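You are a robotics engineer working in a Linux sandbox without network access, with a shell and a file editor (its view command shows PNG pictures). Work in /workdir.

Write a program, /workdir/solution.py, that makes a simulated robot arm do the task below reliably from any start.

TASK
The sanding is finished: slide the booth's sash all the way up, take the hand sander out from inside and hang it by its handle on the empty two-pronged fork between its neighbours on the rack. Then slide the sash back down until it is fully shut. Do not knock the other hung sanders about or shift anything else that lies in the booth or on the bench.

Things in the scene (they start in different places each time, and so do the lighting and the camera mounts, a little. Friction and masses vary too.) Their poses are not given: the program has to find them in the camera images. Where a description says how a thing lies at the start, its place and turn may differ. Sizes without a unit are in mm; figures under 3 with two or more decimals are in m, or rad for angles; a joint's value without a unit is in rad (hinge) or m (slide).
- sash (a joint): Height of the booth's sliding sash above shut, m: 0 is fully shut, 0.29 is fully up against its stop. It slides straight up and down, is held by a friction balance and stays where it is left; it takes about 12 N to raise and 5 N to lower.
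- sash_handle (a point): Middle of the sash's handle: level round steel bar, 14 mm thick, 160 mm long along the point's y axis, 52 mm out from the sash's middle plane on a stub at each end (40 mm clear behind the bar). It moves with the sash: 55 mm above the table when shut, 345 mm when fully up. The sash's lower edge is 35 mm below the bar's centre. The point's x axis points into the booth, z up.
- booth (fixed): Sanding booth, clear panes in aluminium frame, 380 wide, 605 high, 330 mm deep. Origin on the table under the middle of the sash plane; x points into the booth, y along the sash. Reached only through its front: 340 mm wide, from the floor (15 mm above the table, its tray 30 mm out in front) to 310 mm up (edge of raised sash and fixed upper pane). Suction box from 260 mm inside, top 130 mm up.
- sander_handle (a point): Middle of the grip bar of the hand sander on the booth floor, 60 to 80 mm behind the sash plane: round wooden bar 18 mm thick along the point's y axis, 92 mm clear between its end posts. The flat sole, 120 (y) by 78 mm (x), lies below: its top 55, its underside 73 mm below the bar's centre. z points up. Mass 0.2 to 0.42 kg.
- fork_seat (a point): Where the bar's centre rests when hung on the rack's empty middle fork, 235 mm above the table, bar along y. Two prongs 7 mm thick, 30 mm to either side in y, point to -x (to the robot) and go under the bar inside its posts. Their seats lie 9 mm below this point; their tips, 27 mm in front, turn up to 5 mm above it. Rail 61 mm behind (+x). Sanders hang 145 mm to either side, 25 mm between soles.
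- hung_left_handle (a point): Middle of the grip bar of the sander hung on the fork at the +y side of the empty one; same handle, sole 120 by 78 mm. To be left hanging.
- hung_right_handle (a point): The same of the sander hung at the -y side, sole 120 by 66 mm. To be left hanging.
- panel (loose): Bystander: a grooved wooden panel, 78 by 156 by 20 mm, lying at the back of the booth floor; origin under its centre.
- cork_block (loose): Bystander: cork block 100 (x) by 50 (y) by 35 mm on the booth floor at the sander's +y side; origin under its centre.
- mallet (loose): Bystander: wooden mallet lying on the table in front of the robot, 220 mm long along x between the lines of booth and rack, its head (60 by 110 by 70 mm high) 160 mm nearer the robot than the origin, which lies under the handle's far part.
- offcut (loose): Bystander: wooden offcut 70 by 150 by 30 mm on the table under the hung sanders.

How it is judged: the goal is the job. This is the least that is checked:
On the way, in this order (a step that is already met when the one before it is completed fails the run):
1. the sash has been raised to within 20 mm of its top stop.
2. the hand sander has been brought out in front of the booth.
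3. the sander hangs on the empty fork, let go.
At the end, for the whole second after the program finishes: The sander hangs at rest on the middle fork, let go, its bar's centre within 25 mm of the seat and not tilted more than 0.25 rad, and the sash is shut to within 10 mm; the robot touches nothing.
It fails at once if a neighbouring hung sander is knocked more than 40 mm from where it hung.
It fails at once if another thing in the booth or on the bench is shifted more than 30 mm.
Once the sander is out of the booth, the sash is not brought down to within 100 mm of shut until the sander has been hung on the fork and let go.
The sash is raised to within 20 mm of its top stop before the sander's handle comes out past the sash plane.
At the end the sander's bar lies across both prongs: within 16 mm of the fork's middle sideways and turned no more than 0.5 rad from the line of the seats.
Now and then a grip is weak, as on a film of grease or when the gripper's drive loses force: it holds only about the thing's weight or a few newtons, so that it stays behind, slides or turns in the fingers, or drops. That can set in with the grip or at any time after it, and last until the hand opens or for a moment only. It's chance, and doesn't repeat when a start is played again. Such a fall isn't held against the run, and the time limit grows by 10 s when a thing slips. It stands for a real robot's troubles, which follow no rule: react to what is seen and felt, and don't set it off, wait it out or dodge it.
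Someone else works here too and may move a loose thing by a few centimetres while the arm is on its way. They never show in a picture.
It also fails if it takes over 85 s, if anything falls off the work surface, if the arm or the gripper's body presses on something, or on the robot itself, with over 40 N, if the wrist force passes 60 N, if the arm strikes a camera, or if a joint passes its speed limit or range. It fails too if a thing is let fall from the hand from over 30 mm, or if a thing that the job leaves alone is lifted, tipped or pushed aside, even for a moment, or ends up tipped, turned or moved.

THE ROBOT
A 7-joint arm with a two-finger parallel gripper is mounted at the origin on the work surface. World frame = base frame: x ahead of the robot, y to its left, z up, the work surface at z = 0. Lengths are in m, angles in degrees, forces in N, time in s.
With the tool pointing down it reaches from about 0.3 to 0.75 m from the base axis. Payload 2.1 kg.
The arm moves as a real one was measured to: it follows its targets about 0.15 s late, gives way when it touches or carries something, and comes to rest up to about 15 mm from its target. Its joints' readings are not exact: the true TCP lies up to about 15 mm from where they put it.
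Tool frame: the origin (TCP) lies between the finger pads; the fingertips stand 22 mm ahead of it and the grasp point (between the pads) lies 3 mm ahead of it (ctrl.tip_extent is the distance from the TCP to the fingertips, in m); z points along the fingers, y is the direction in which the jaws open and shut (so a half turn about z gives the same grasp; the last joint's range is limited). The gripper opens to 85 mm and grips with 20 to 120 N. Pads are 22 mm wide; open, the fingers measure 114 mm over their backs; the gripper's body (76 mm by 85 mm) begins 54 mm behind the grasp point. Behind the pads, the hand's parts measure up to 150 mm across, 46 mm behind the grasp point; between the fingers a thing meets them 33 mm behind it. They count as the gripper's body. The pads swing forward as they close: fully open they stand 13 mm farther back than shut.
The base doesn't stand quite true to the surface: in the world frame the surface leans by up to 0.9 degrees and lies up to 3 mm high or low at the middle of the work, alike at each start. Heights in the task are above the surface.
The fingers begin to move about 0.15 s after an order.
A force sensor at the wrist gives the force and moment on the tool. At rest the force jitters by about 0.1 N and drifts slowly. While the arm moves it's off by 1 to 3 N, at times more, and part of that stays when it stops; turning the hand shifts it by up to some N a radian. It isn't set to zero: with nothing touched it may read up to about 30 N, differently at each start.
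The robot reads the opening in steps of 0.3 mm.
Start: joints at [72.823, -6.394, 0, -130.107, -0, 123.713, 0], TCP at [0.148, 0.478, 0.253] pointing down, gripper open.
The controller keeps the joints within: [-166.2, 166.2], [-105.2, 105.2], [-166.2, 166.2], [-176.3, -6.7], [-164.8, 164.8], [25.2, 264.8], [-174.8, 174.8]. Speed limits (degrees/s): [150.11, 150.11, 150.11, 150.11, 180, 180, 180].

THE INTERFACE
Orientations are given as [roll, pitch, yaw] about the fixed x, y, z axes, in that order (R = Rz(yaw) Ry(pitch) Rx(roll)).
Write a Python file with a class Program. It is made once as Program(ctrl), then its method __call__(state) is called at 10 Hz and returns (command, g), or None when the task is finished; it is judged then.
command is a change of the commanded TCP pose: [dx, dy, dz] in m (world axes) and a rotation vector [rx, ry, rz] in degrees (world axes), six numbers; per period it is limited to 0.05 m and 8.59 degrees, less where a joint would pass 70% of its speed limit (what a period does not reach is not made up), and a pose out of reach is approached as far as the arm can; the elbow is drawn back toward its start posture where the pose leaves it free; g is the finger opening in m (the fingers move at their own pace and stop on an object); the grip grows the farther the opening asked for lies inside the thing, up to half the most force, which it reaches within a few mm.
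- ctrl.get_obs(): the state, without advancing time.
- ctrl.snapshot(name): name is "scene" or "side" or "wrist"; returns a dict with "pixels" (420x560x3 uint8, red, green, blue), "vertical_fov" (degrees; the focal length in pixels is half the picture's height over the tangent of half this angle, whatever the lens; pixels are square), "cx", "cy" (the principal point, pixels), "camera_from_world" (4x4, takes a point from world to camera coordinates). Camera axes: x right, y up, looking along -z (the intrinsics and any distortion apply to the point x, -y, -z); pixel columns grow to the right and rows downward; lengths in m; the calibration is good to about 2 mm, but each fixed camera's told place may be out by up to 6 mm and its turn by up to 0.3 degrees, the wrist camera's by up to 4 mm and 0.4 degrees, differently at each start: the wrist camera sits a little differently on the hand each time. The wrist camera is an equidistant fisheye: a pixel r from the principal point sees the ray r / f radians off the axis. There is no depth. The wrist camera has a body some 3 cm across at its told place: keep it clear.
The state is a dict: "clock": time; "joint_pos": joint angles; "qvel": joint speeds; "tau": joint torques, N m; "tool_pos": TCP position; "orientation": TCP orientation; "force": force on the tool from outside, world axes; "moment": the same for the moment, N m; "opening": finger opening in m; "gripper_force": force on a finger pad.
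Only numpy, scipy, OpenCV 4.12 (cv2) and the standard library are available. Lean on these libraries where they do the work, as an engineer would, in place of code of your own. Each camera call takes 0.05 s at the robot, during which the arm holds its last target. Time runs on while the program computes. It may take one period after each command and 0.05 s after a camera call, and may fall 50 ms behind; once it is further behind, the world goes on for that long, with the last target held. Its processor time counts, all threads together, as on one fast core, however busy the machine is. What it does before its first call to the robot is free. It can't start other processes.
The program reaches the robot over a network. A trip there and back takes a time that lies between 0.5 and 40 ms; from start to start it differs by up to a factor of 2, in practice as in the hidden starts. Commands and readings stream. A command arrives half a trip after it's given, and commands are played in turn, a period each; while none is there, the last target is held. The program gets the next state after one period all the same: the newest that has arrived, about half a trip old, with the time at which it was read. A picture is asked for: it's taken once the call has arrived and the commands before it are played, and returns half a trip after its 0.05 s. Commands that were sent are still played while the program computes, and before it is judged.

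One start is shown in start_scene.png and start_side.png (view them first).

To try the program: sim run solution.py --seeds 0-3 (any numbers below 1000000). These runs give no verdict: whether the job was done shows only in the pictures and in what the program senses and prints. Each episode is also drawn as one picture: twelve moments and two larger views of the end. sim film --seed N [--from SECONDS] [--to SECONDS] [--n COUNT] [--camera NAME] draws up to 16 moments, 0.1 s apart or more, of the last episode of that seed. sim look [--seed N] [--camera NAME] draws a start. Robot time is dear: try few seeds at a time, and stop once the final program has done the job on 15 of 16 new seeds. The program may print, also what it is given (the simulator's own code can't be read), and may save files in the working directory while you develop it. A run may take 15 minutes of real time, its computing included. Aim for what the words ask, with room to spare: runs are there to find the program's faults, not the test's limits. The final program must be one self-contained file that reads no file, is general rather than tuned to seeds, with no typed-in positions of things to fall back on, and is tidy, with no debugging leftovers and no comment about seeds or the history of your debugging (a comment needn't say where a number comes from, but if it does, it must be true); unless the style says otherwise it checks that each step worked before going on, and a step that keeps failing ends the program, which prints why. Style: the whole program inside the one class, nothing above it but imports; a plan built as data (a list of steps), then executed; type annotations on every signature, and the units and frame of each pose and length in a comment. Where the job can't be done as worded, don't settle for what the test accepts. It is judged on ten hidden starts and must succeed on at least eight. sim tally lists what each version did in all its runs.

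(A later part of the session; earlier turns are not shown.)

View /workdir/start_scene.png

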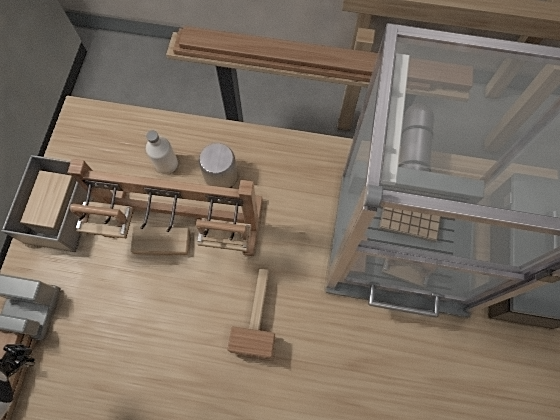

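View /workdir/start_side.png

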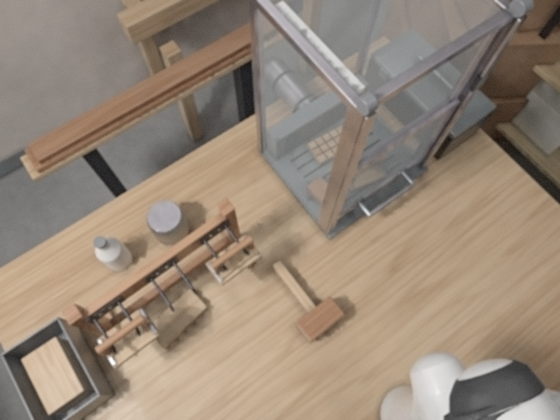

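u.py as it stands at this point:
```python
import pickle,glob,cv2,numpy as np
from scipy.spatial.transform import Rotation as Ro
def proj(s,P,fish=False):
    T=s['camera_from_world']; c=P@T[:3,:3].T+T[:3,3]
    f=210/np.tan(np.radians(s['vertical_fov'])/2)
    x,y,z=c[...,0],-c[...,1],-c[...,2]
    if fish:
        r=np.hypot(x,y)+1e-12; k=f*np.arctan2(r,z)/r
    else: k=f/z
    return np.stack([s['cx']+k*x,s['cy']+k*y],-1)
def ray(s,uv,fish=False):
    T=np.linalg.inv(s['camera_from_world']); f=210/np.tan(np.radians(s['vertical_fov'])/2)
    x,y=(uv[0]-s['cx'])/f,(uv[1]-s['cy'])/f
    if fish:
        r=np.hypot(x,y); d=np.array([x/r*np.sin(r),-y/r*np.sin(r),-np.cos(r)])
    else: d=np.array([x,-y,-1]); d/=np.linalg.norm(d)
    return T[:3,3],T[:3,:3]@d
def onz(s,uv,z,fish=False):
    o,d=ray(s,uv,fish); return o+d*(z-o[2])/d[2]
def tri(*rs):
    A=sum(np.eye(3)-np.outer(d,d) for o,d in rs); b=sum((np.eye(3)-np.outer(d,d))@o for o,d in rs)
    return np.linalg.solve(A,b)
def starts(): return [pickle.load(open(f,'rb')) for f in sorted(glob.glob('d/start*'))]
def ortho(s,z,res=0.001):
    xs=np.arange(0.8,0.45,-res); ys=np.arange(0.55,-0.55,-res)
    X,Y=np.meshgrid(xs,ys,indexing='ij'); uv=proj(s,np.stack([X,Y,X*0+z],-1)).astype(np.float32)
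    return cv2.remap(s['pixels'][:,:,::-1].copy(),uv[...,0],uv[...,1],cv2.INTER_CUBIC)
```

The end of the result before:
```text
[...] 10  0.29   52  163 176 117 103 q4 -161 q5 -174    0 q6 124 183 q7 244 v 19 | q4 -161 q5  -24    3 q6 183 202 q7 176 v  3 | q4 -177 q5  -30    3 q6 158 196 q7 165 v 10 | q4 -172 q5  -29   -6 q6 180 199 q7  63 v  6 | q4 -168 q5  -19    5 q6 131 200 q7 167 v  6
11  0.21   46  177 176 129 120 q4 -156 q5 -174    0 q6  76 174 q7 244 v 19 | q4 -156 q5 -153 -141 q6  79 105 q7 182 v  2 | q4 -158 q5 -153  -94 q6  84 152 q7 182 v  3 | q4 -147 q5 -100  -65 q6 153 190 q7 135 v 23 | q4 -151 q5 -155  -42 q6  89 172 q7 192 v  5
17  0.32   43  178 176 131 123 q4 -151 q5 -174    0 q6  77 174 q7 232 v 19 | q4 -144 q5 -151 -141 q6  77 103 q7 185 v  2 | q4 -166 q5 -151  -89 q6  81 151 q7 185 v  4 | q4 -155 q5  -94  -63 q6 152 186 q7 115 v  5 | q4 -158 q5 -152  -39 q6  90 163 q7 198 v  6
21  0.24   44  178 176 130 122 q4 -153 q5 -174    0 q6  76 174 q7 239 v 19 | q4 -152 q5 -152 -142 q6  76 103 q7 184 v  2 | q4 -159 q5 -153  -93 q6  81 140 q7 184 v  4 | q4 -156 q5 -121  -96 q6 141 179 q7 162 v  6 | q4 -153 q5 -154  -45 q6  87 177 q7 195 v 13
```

```bash
cd /workdir; python3 -c "
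from u import *
a=pickle.load(open('d/ex_000.pkl','rb'))[1];b=pickle.load(open('d/ex_001.pkl','rb'))[1]
def z(s,x0,y0,w=260,h=300,k=4): return cv2.resize(s[2]['pixels'][y0:y0+h,x0:x0+w,::-1],None,fx=k,fy=k,interpolation=cv2.INTER_CUBIC)
cv2.imwrite('big0.png',np.hstack([z(a[8],160,0),z(b[9],150,30)]))
cv2.imwrite('big1.png',np.hstack([z(a[4],200,0),z(b[4],200,0)]))
"
```

View /workdir/big0.png

View /workdir/big1.png

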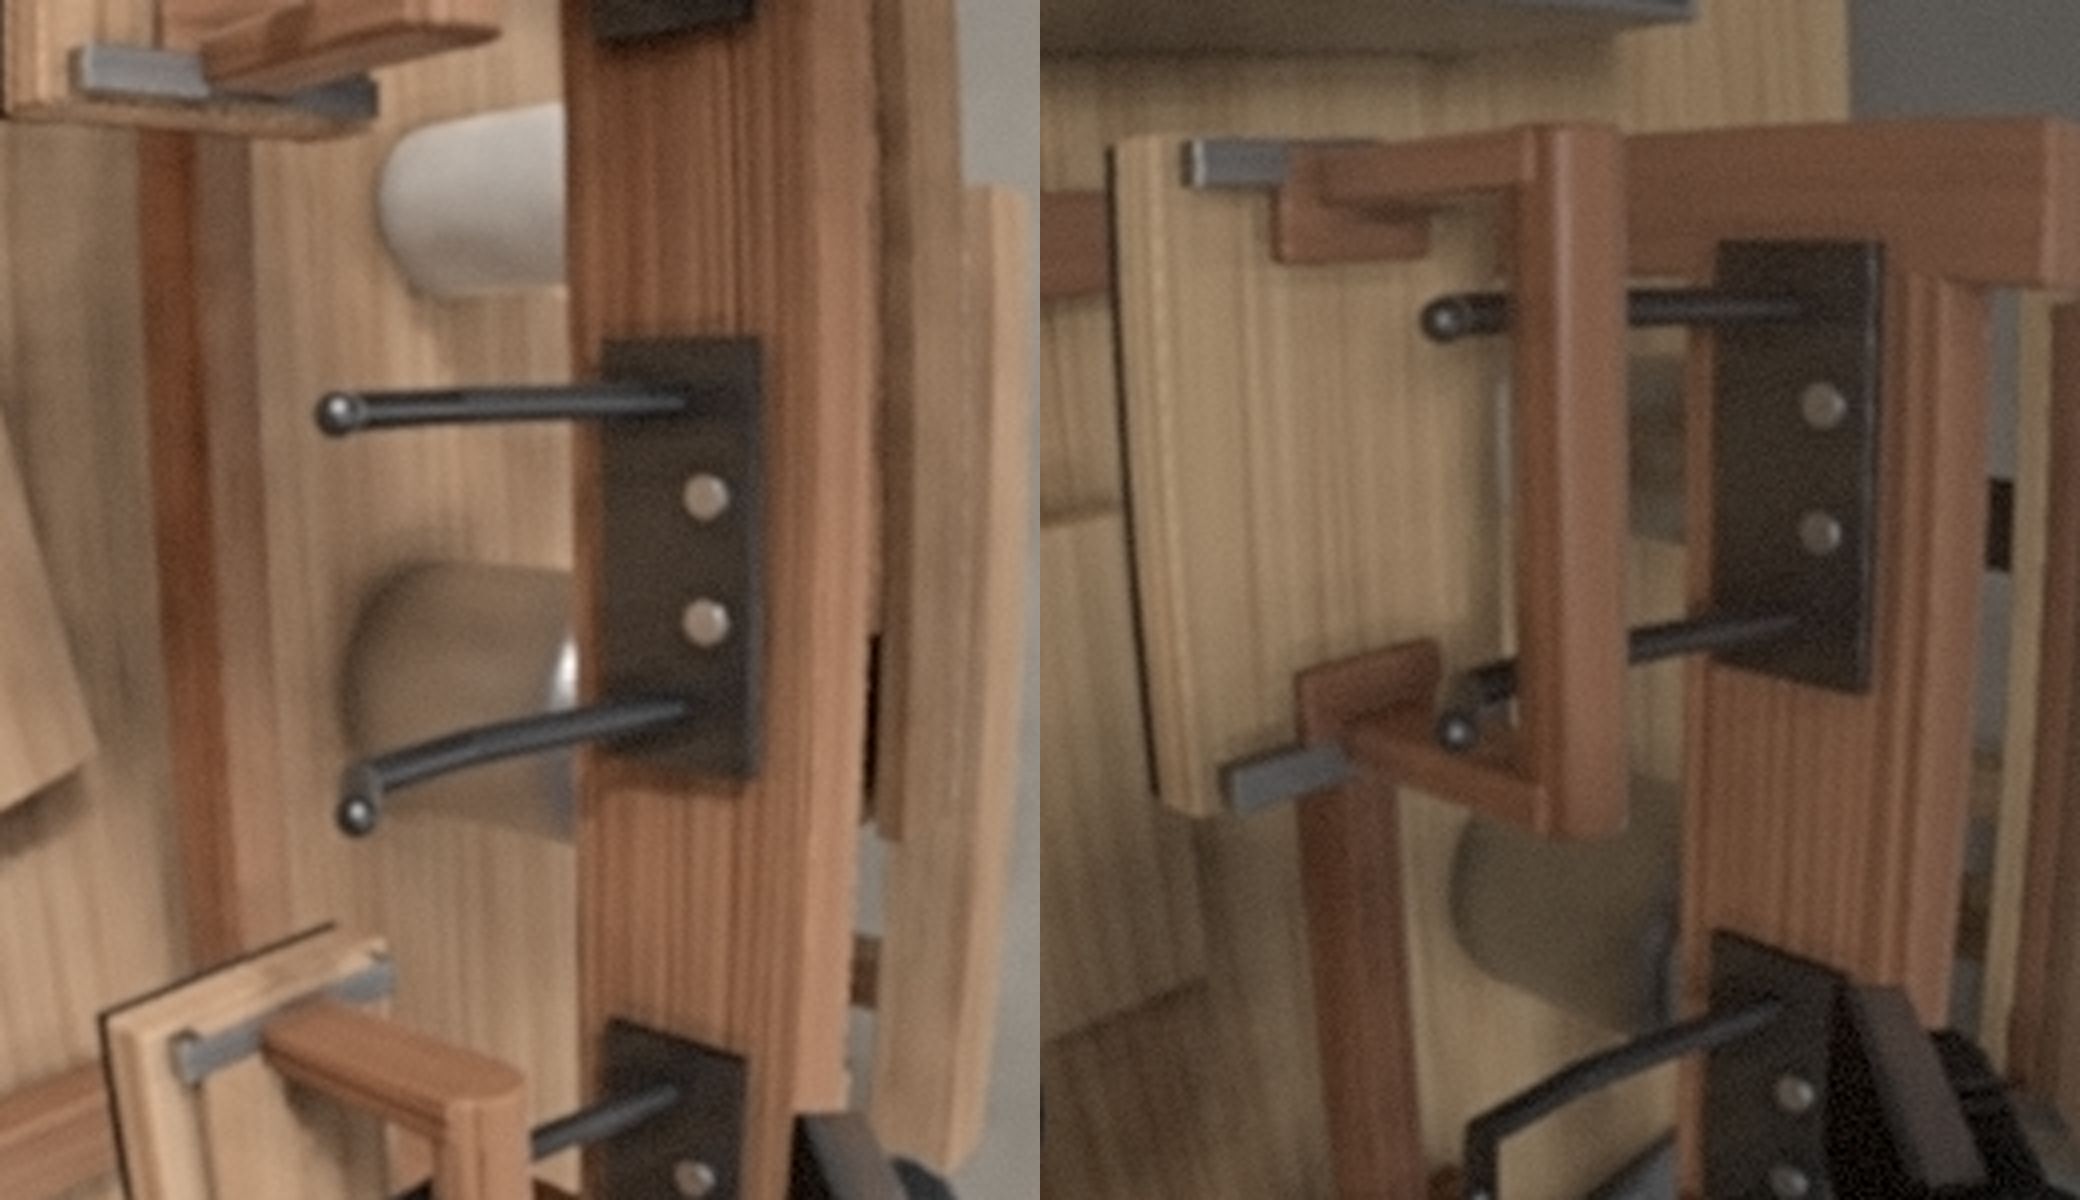

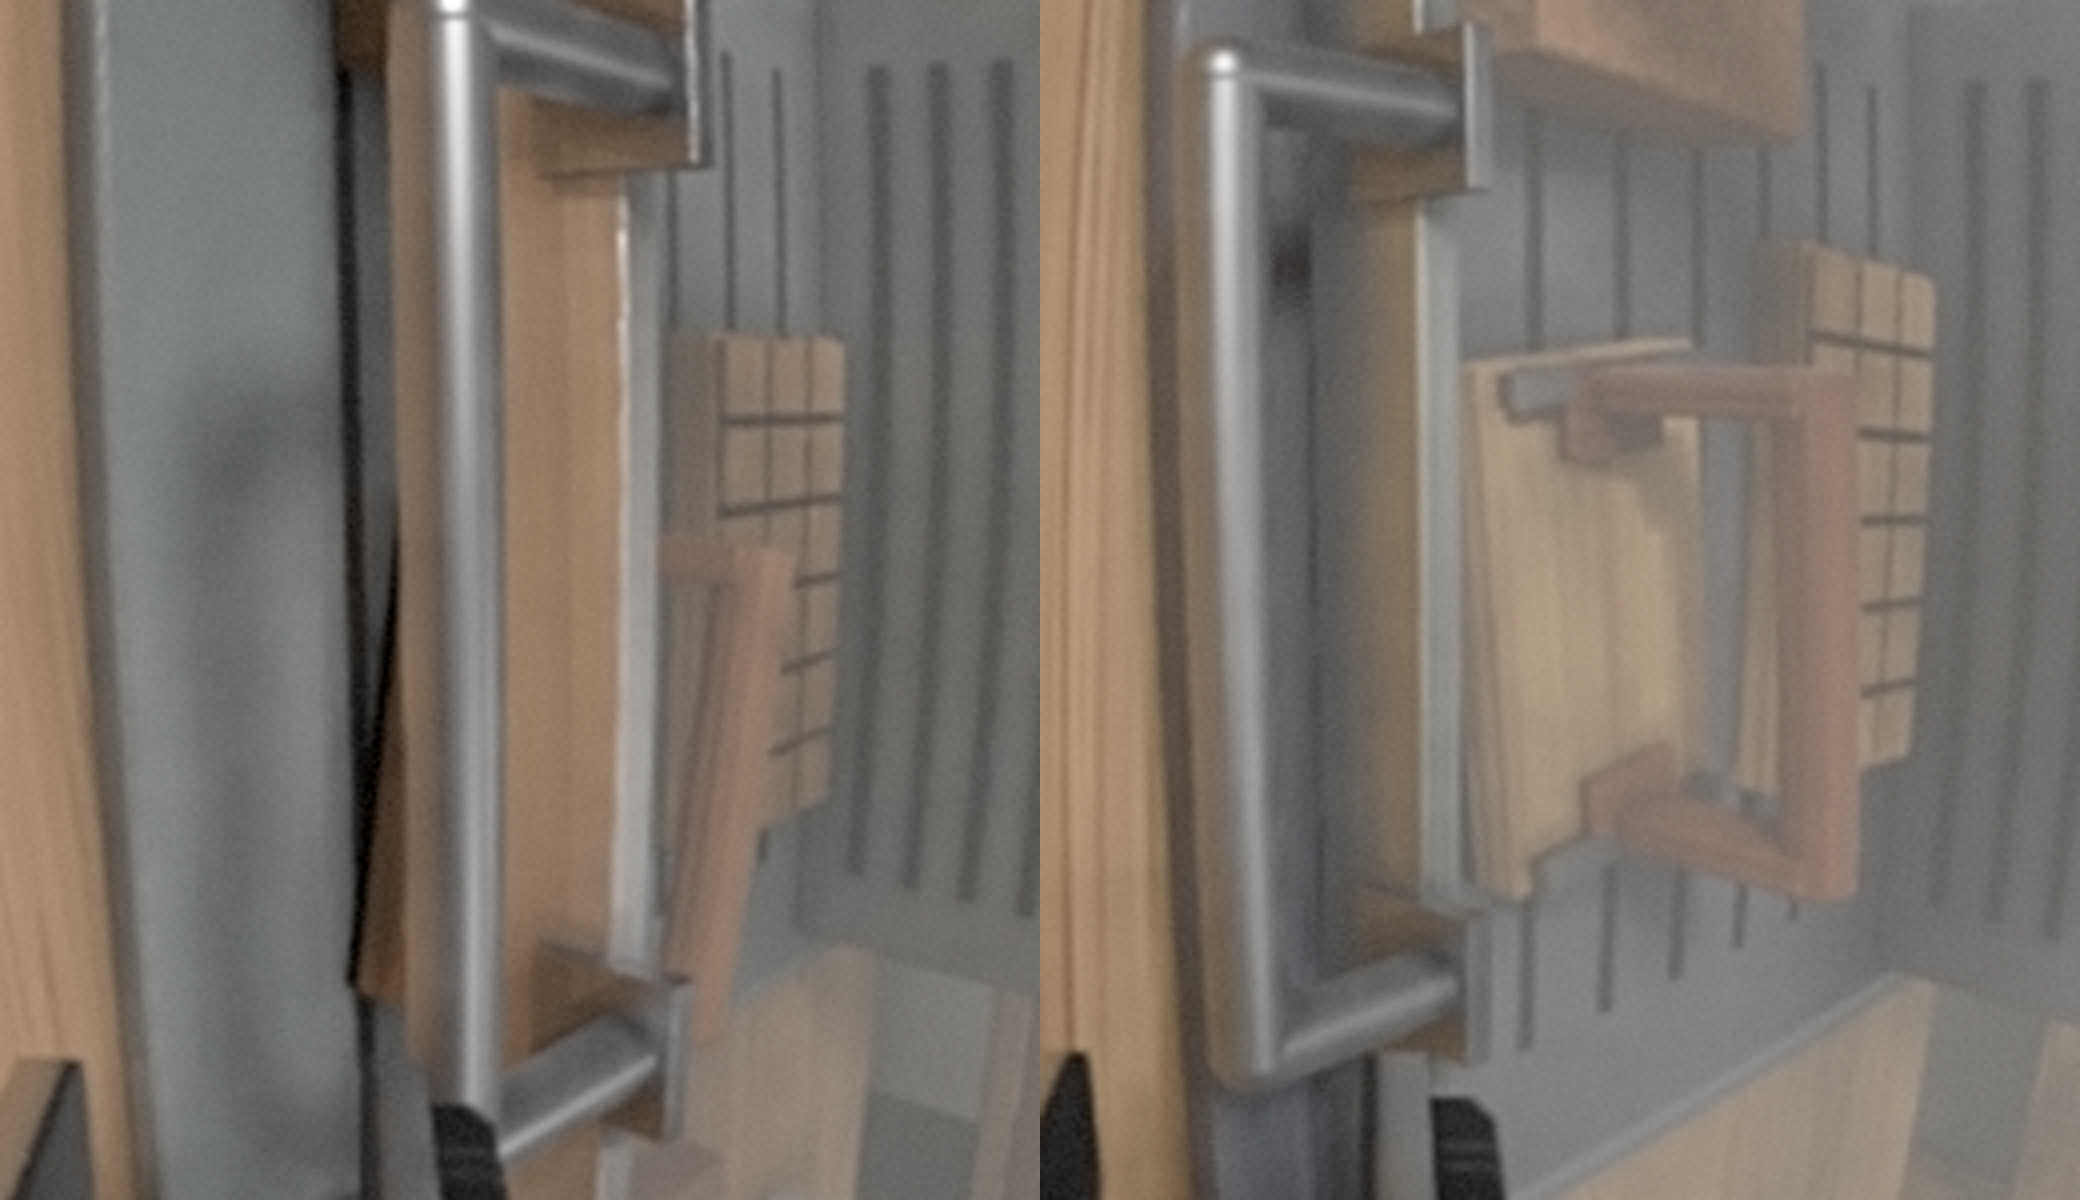

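```bash
cd /workdir; cat > rect.py <<'E'
from u import *
def rect(s,pose,plane,val,ra,rb,res=.0005,fish=True):
    A,B=np.meshgrid(np.arange(ra[0],ra[1],np.sign(ra[1]-ra[0])*res),np.arange(rb[0],rb[1],np.sign(rb[1]-rb[0])*res))
    P={'z':np.stack([B,A,A*0+val],-1),'x':np.stack([A*0+val,A,B],-1),'y':np.stack([A,A*0+val,B],-1)}[plane]
    P=P@Ro.from_euler('z',pose[3],degrees=True).as_matrix().T+pose[:3]
    uv=proj(s,P,fish).astype(np.float32);im=cv2.remap(s['pixels'][:,:,::-1].copy(),uv[...,0],uv[...,1],cv2.INTER_CUBIC)
    for i,a in enumerate(A[0]):
        if abs(a/.02-round(a/.02))<res/.05: cv2.line(im,(i,0),(i,8),(0,255,0));cv2.putText(im,str(round(a*1e3)),(i-10,20),0,.35,(0,255,0))
    for i,a in enumerate(B[:,0]):
        if abs(a/.02-round(a/.02))<res/.05: cv2.line(im,(0,i),(8,i),(0,255,0));cv2.putText(im,str(round(a*1e3)),(10,i+4),0,.35,(0,255,0))
    return im
E
python3 -c "
from rect import *
np.set_printoptions(precision=4,suppress=True)
_,a,ba,ra,Va=pickle.load(open('d/ex_000.pkl','rb'));_,b,bb,rb,Vb=pickle.load(open('d/ex_001.pkl','rb'))
def z(s,x0,y0,w=200,h=300,k=3): return cv2.resize(s[2]['pixels'][y0:y0+h,x0:x0+w,::-1],None,fx=k,fy=k,interpolation=cv2.INTER_CUBIC)
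cv2.imwrite('big0.png',np.hstack([z(a[6],200,20),z(a[7],200,20),z(a[8],200,20)]))
p=np.array([bb[1],bb[2],0,bb[3]])
cv2.imwrite('big1.png',np.vstack([np.hstack([rect(b[i][2],p,'z',.015,(.22,-.22),(.3,-.08),.0007) for i in (1,4,5)]),np.hstack([rect(b[i][2],p,'x',-.007,(.22,-.22),(.16,-.02),.0007) for i in (1,4,5)]),np.hstack([rect(b[i][2],p,'z',.055,(.22,-.22),(.05,-.09),.0007) for i in (1,4,5)])]))
cv2.imwrite('big2.png',np.hstack([rect(v,p,'x',-.015,(.26,-.26),(.68,-.04),.0007,False) for v in Vb]))
"
```

View /workdir/big0.png

View /workdir/big1.png

View /workdir/big2.png

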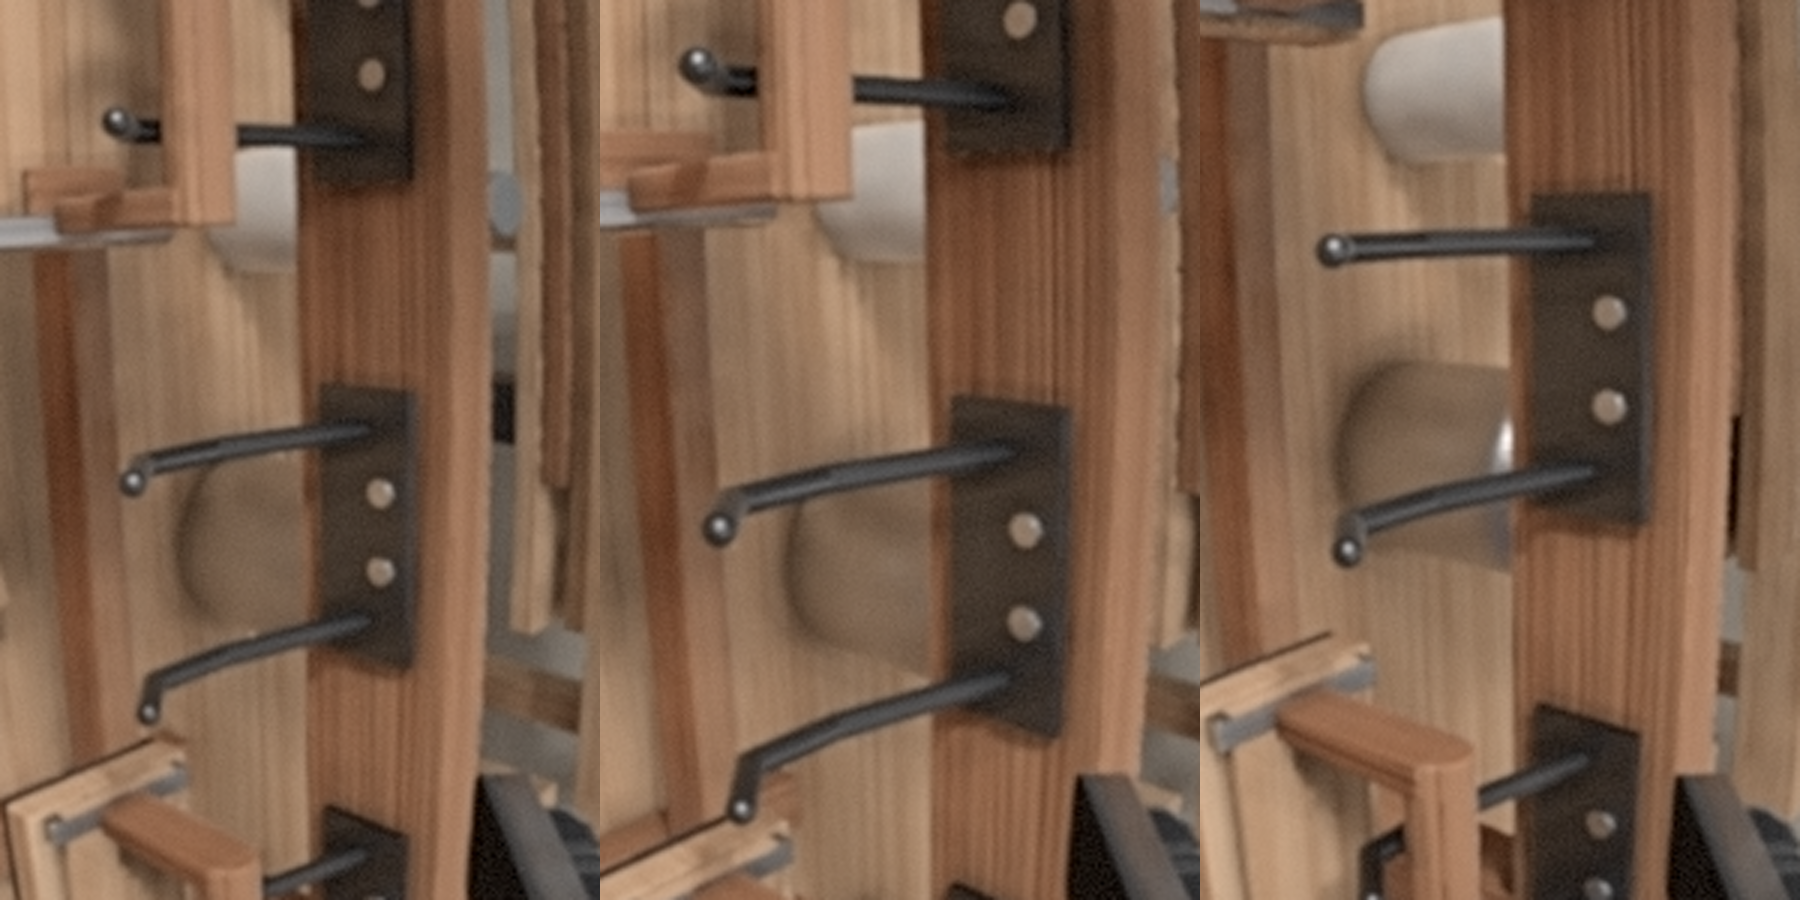

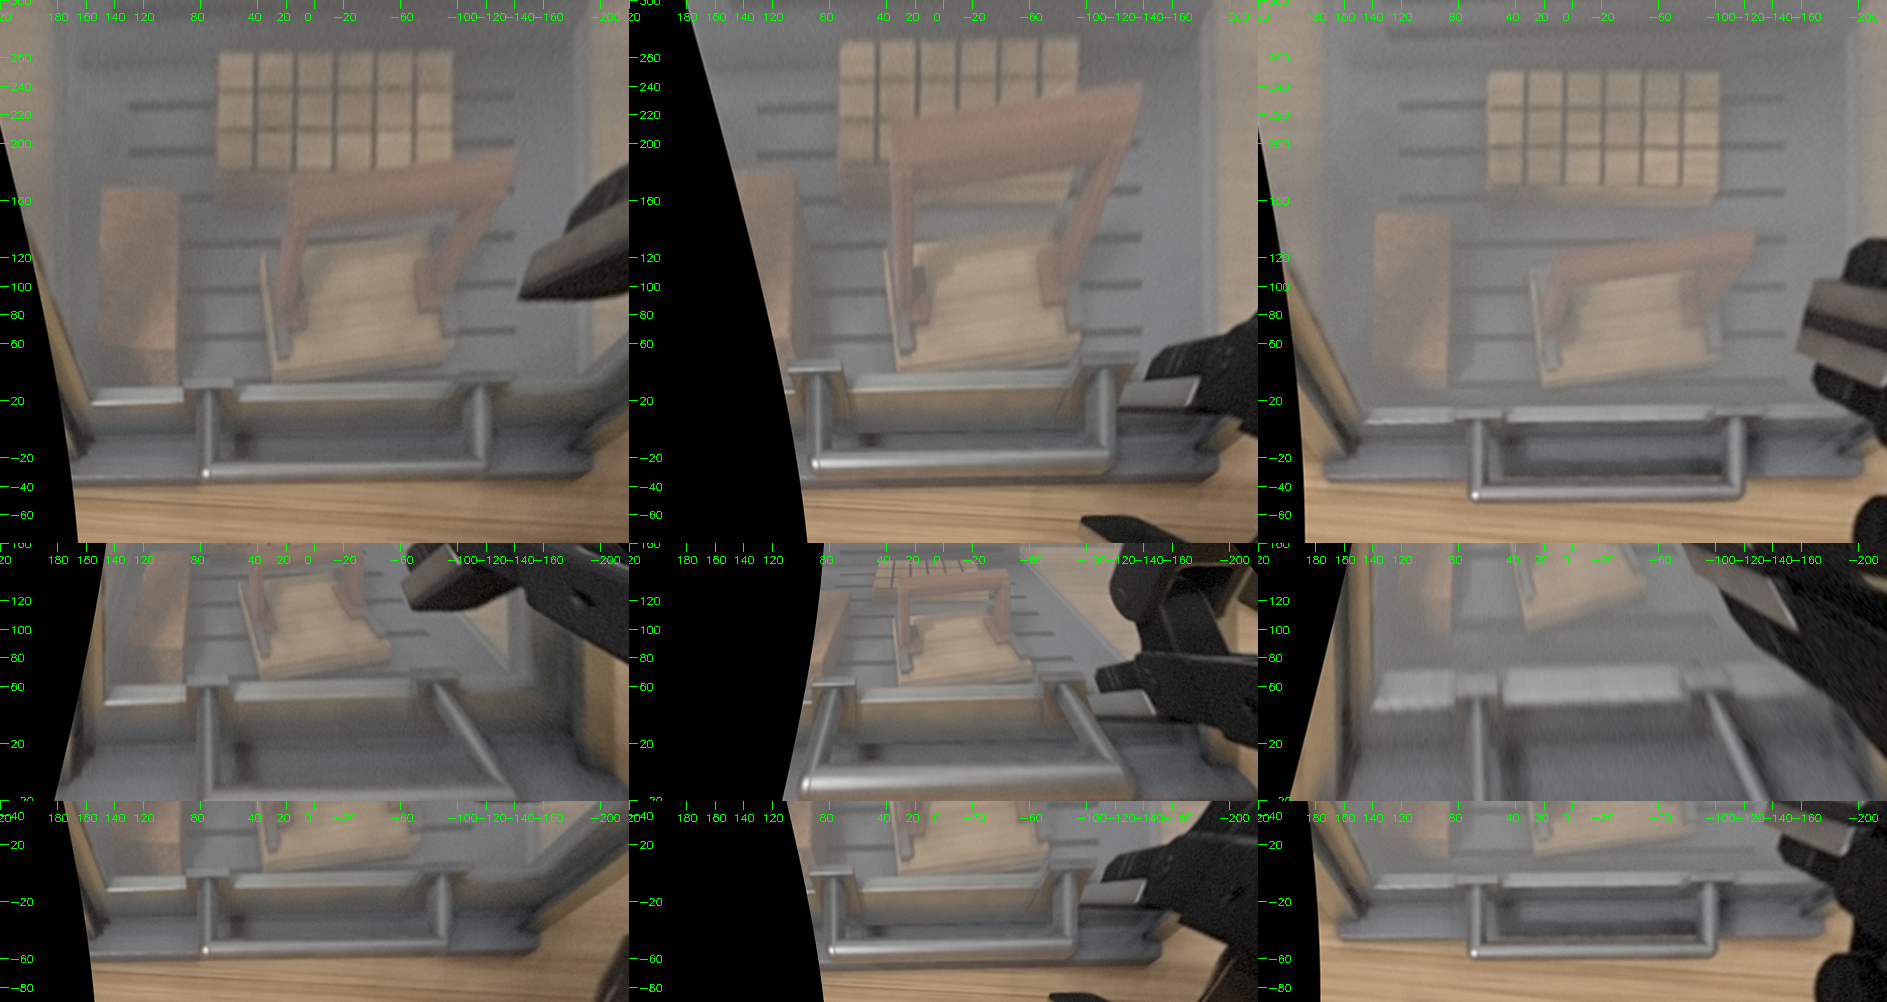

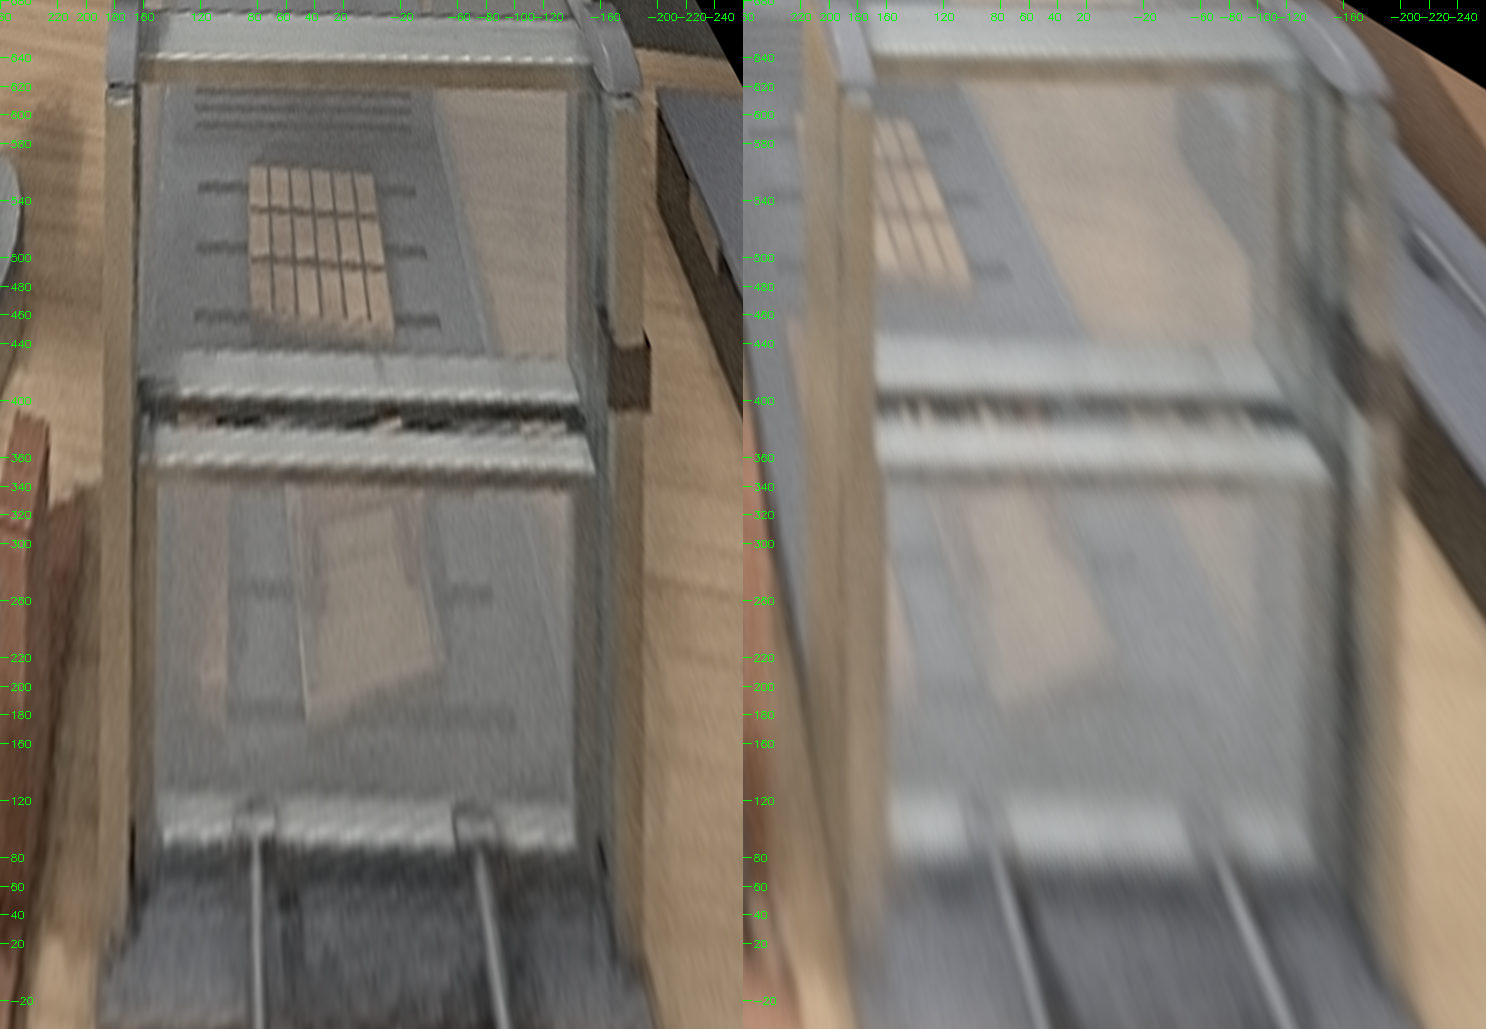

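```bash
cd /workdir; cat > t.py <<'E'
from rect import *
np.set_printoptions(precision=1,suppress=True)
_,a,ba,ra,Va=pickle.load(open('d/ex_000.pkl','rb'));_,b,bb,rb,Vb=pickle.load(open('d/ex_001.pkl','rb'))
pts=dict(tipL=[(133,481),(120,527),(132,250)],tipR=[(149,712),(141,808),(147,549)],pTL=[(415,391),(470,406),(450,193)],pBL=[(322,384),(353,395),(333,195)],pTR=[(408,668),(460,740),(445,523)],rootL=[(372,430),(415,450),(397,241)],rootR=[(370,621),(412,680),(397,472)],bend=[(158,681),(152,764),(158,521)],s1=[(380,493),(425,530),(408,312)],s2=[(380,571),(424,623),(408,406)])
P={k:tri(*[ray(a[6+i][2],((x+.5)/3-.5+200,(y+.5)/3-.5+20),True) for i,(x,y) in enumerate(v)]) for k,v in pts.items()}
d=P['pTL']-P['pTR'];yaw=np.degrees(np.arctan2(-d[0],d[1]));R=Ro.from_euler('z',yaw,degrees=True)
o=(P['tipL']+P['tipR'])/2-R.apply([-.027,0,.005]);print(yaw,o*1e3,ra*1e3)
for k,v in P.items():print(k,R.inv().apply(v-o)*1e3)
p=np.array([*o,yaw])
cv2.imwrite('big1.png',np.vstack([np.hstack([rect(a[i][2],p,'z',z,(.23,.05),(.09,-.07),.0003) for i in (6,9)]+[rect(a[10][2],p,'z',z,(-.05,-.23),(.09,-.07),.0003)]) for z in (0,-.055)]))
cv2.imwrite('big2.png',np.hstack([rect(a[i][2],p,'y',y,(-.06,.08),(.05,-.09),.0003) for i,y in ((7,-.03),(9,.03),(8,-.099),(10,-.175))]))
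E
python3 t.py
```

View /workdir/big1.png

View /workdir/big2.png

```text
-4.611114932701911 [ 601.4 -245.8  231.9] [  567.3   599.   -237.  -1500.    447.8]
tipL [-28.7  29.8   3.7]
tipR [-25.3 -29.8   6.3]
pTL [63.2 48.8 17.3]
pBL [ 59.6  47.7 -16.1]
pTR [ 63.2 -34.7  22.4]
rootL [61.6 36.   3.2]
rootR [ 65.3 -24.4   4.7]
bend [-13.4 -27.4  -4.1]
s1 [58.6 18.   9.9]
s2 [60.5 -6.  10.4]
```

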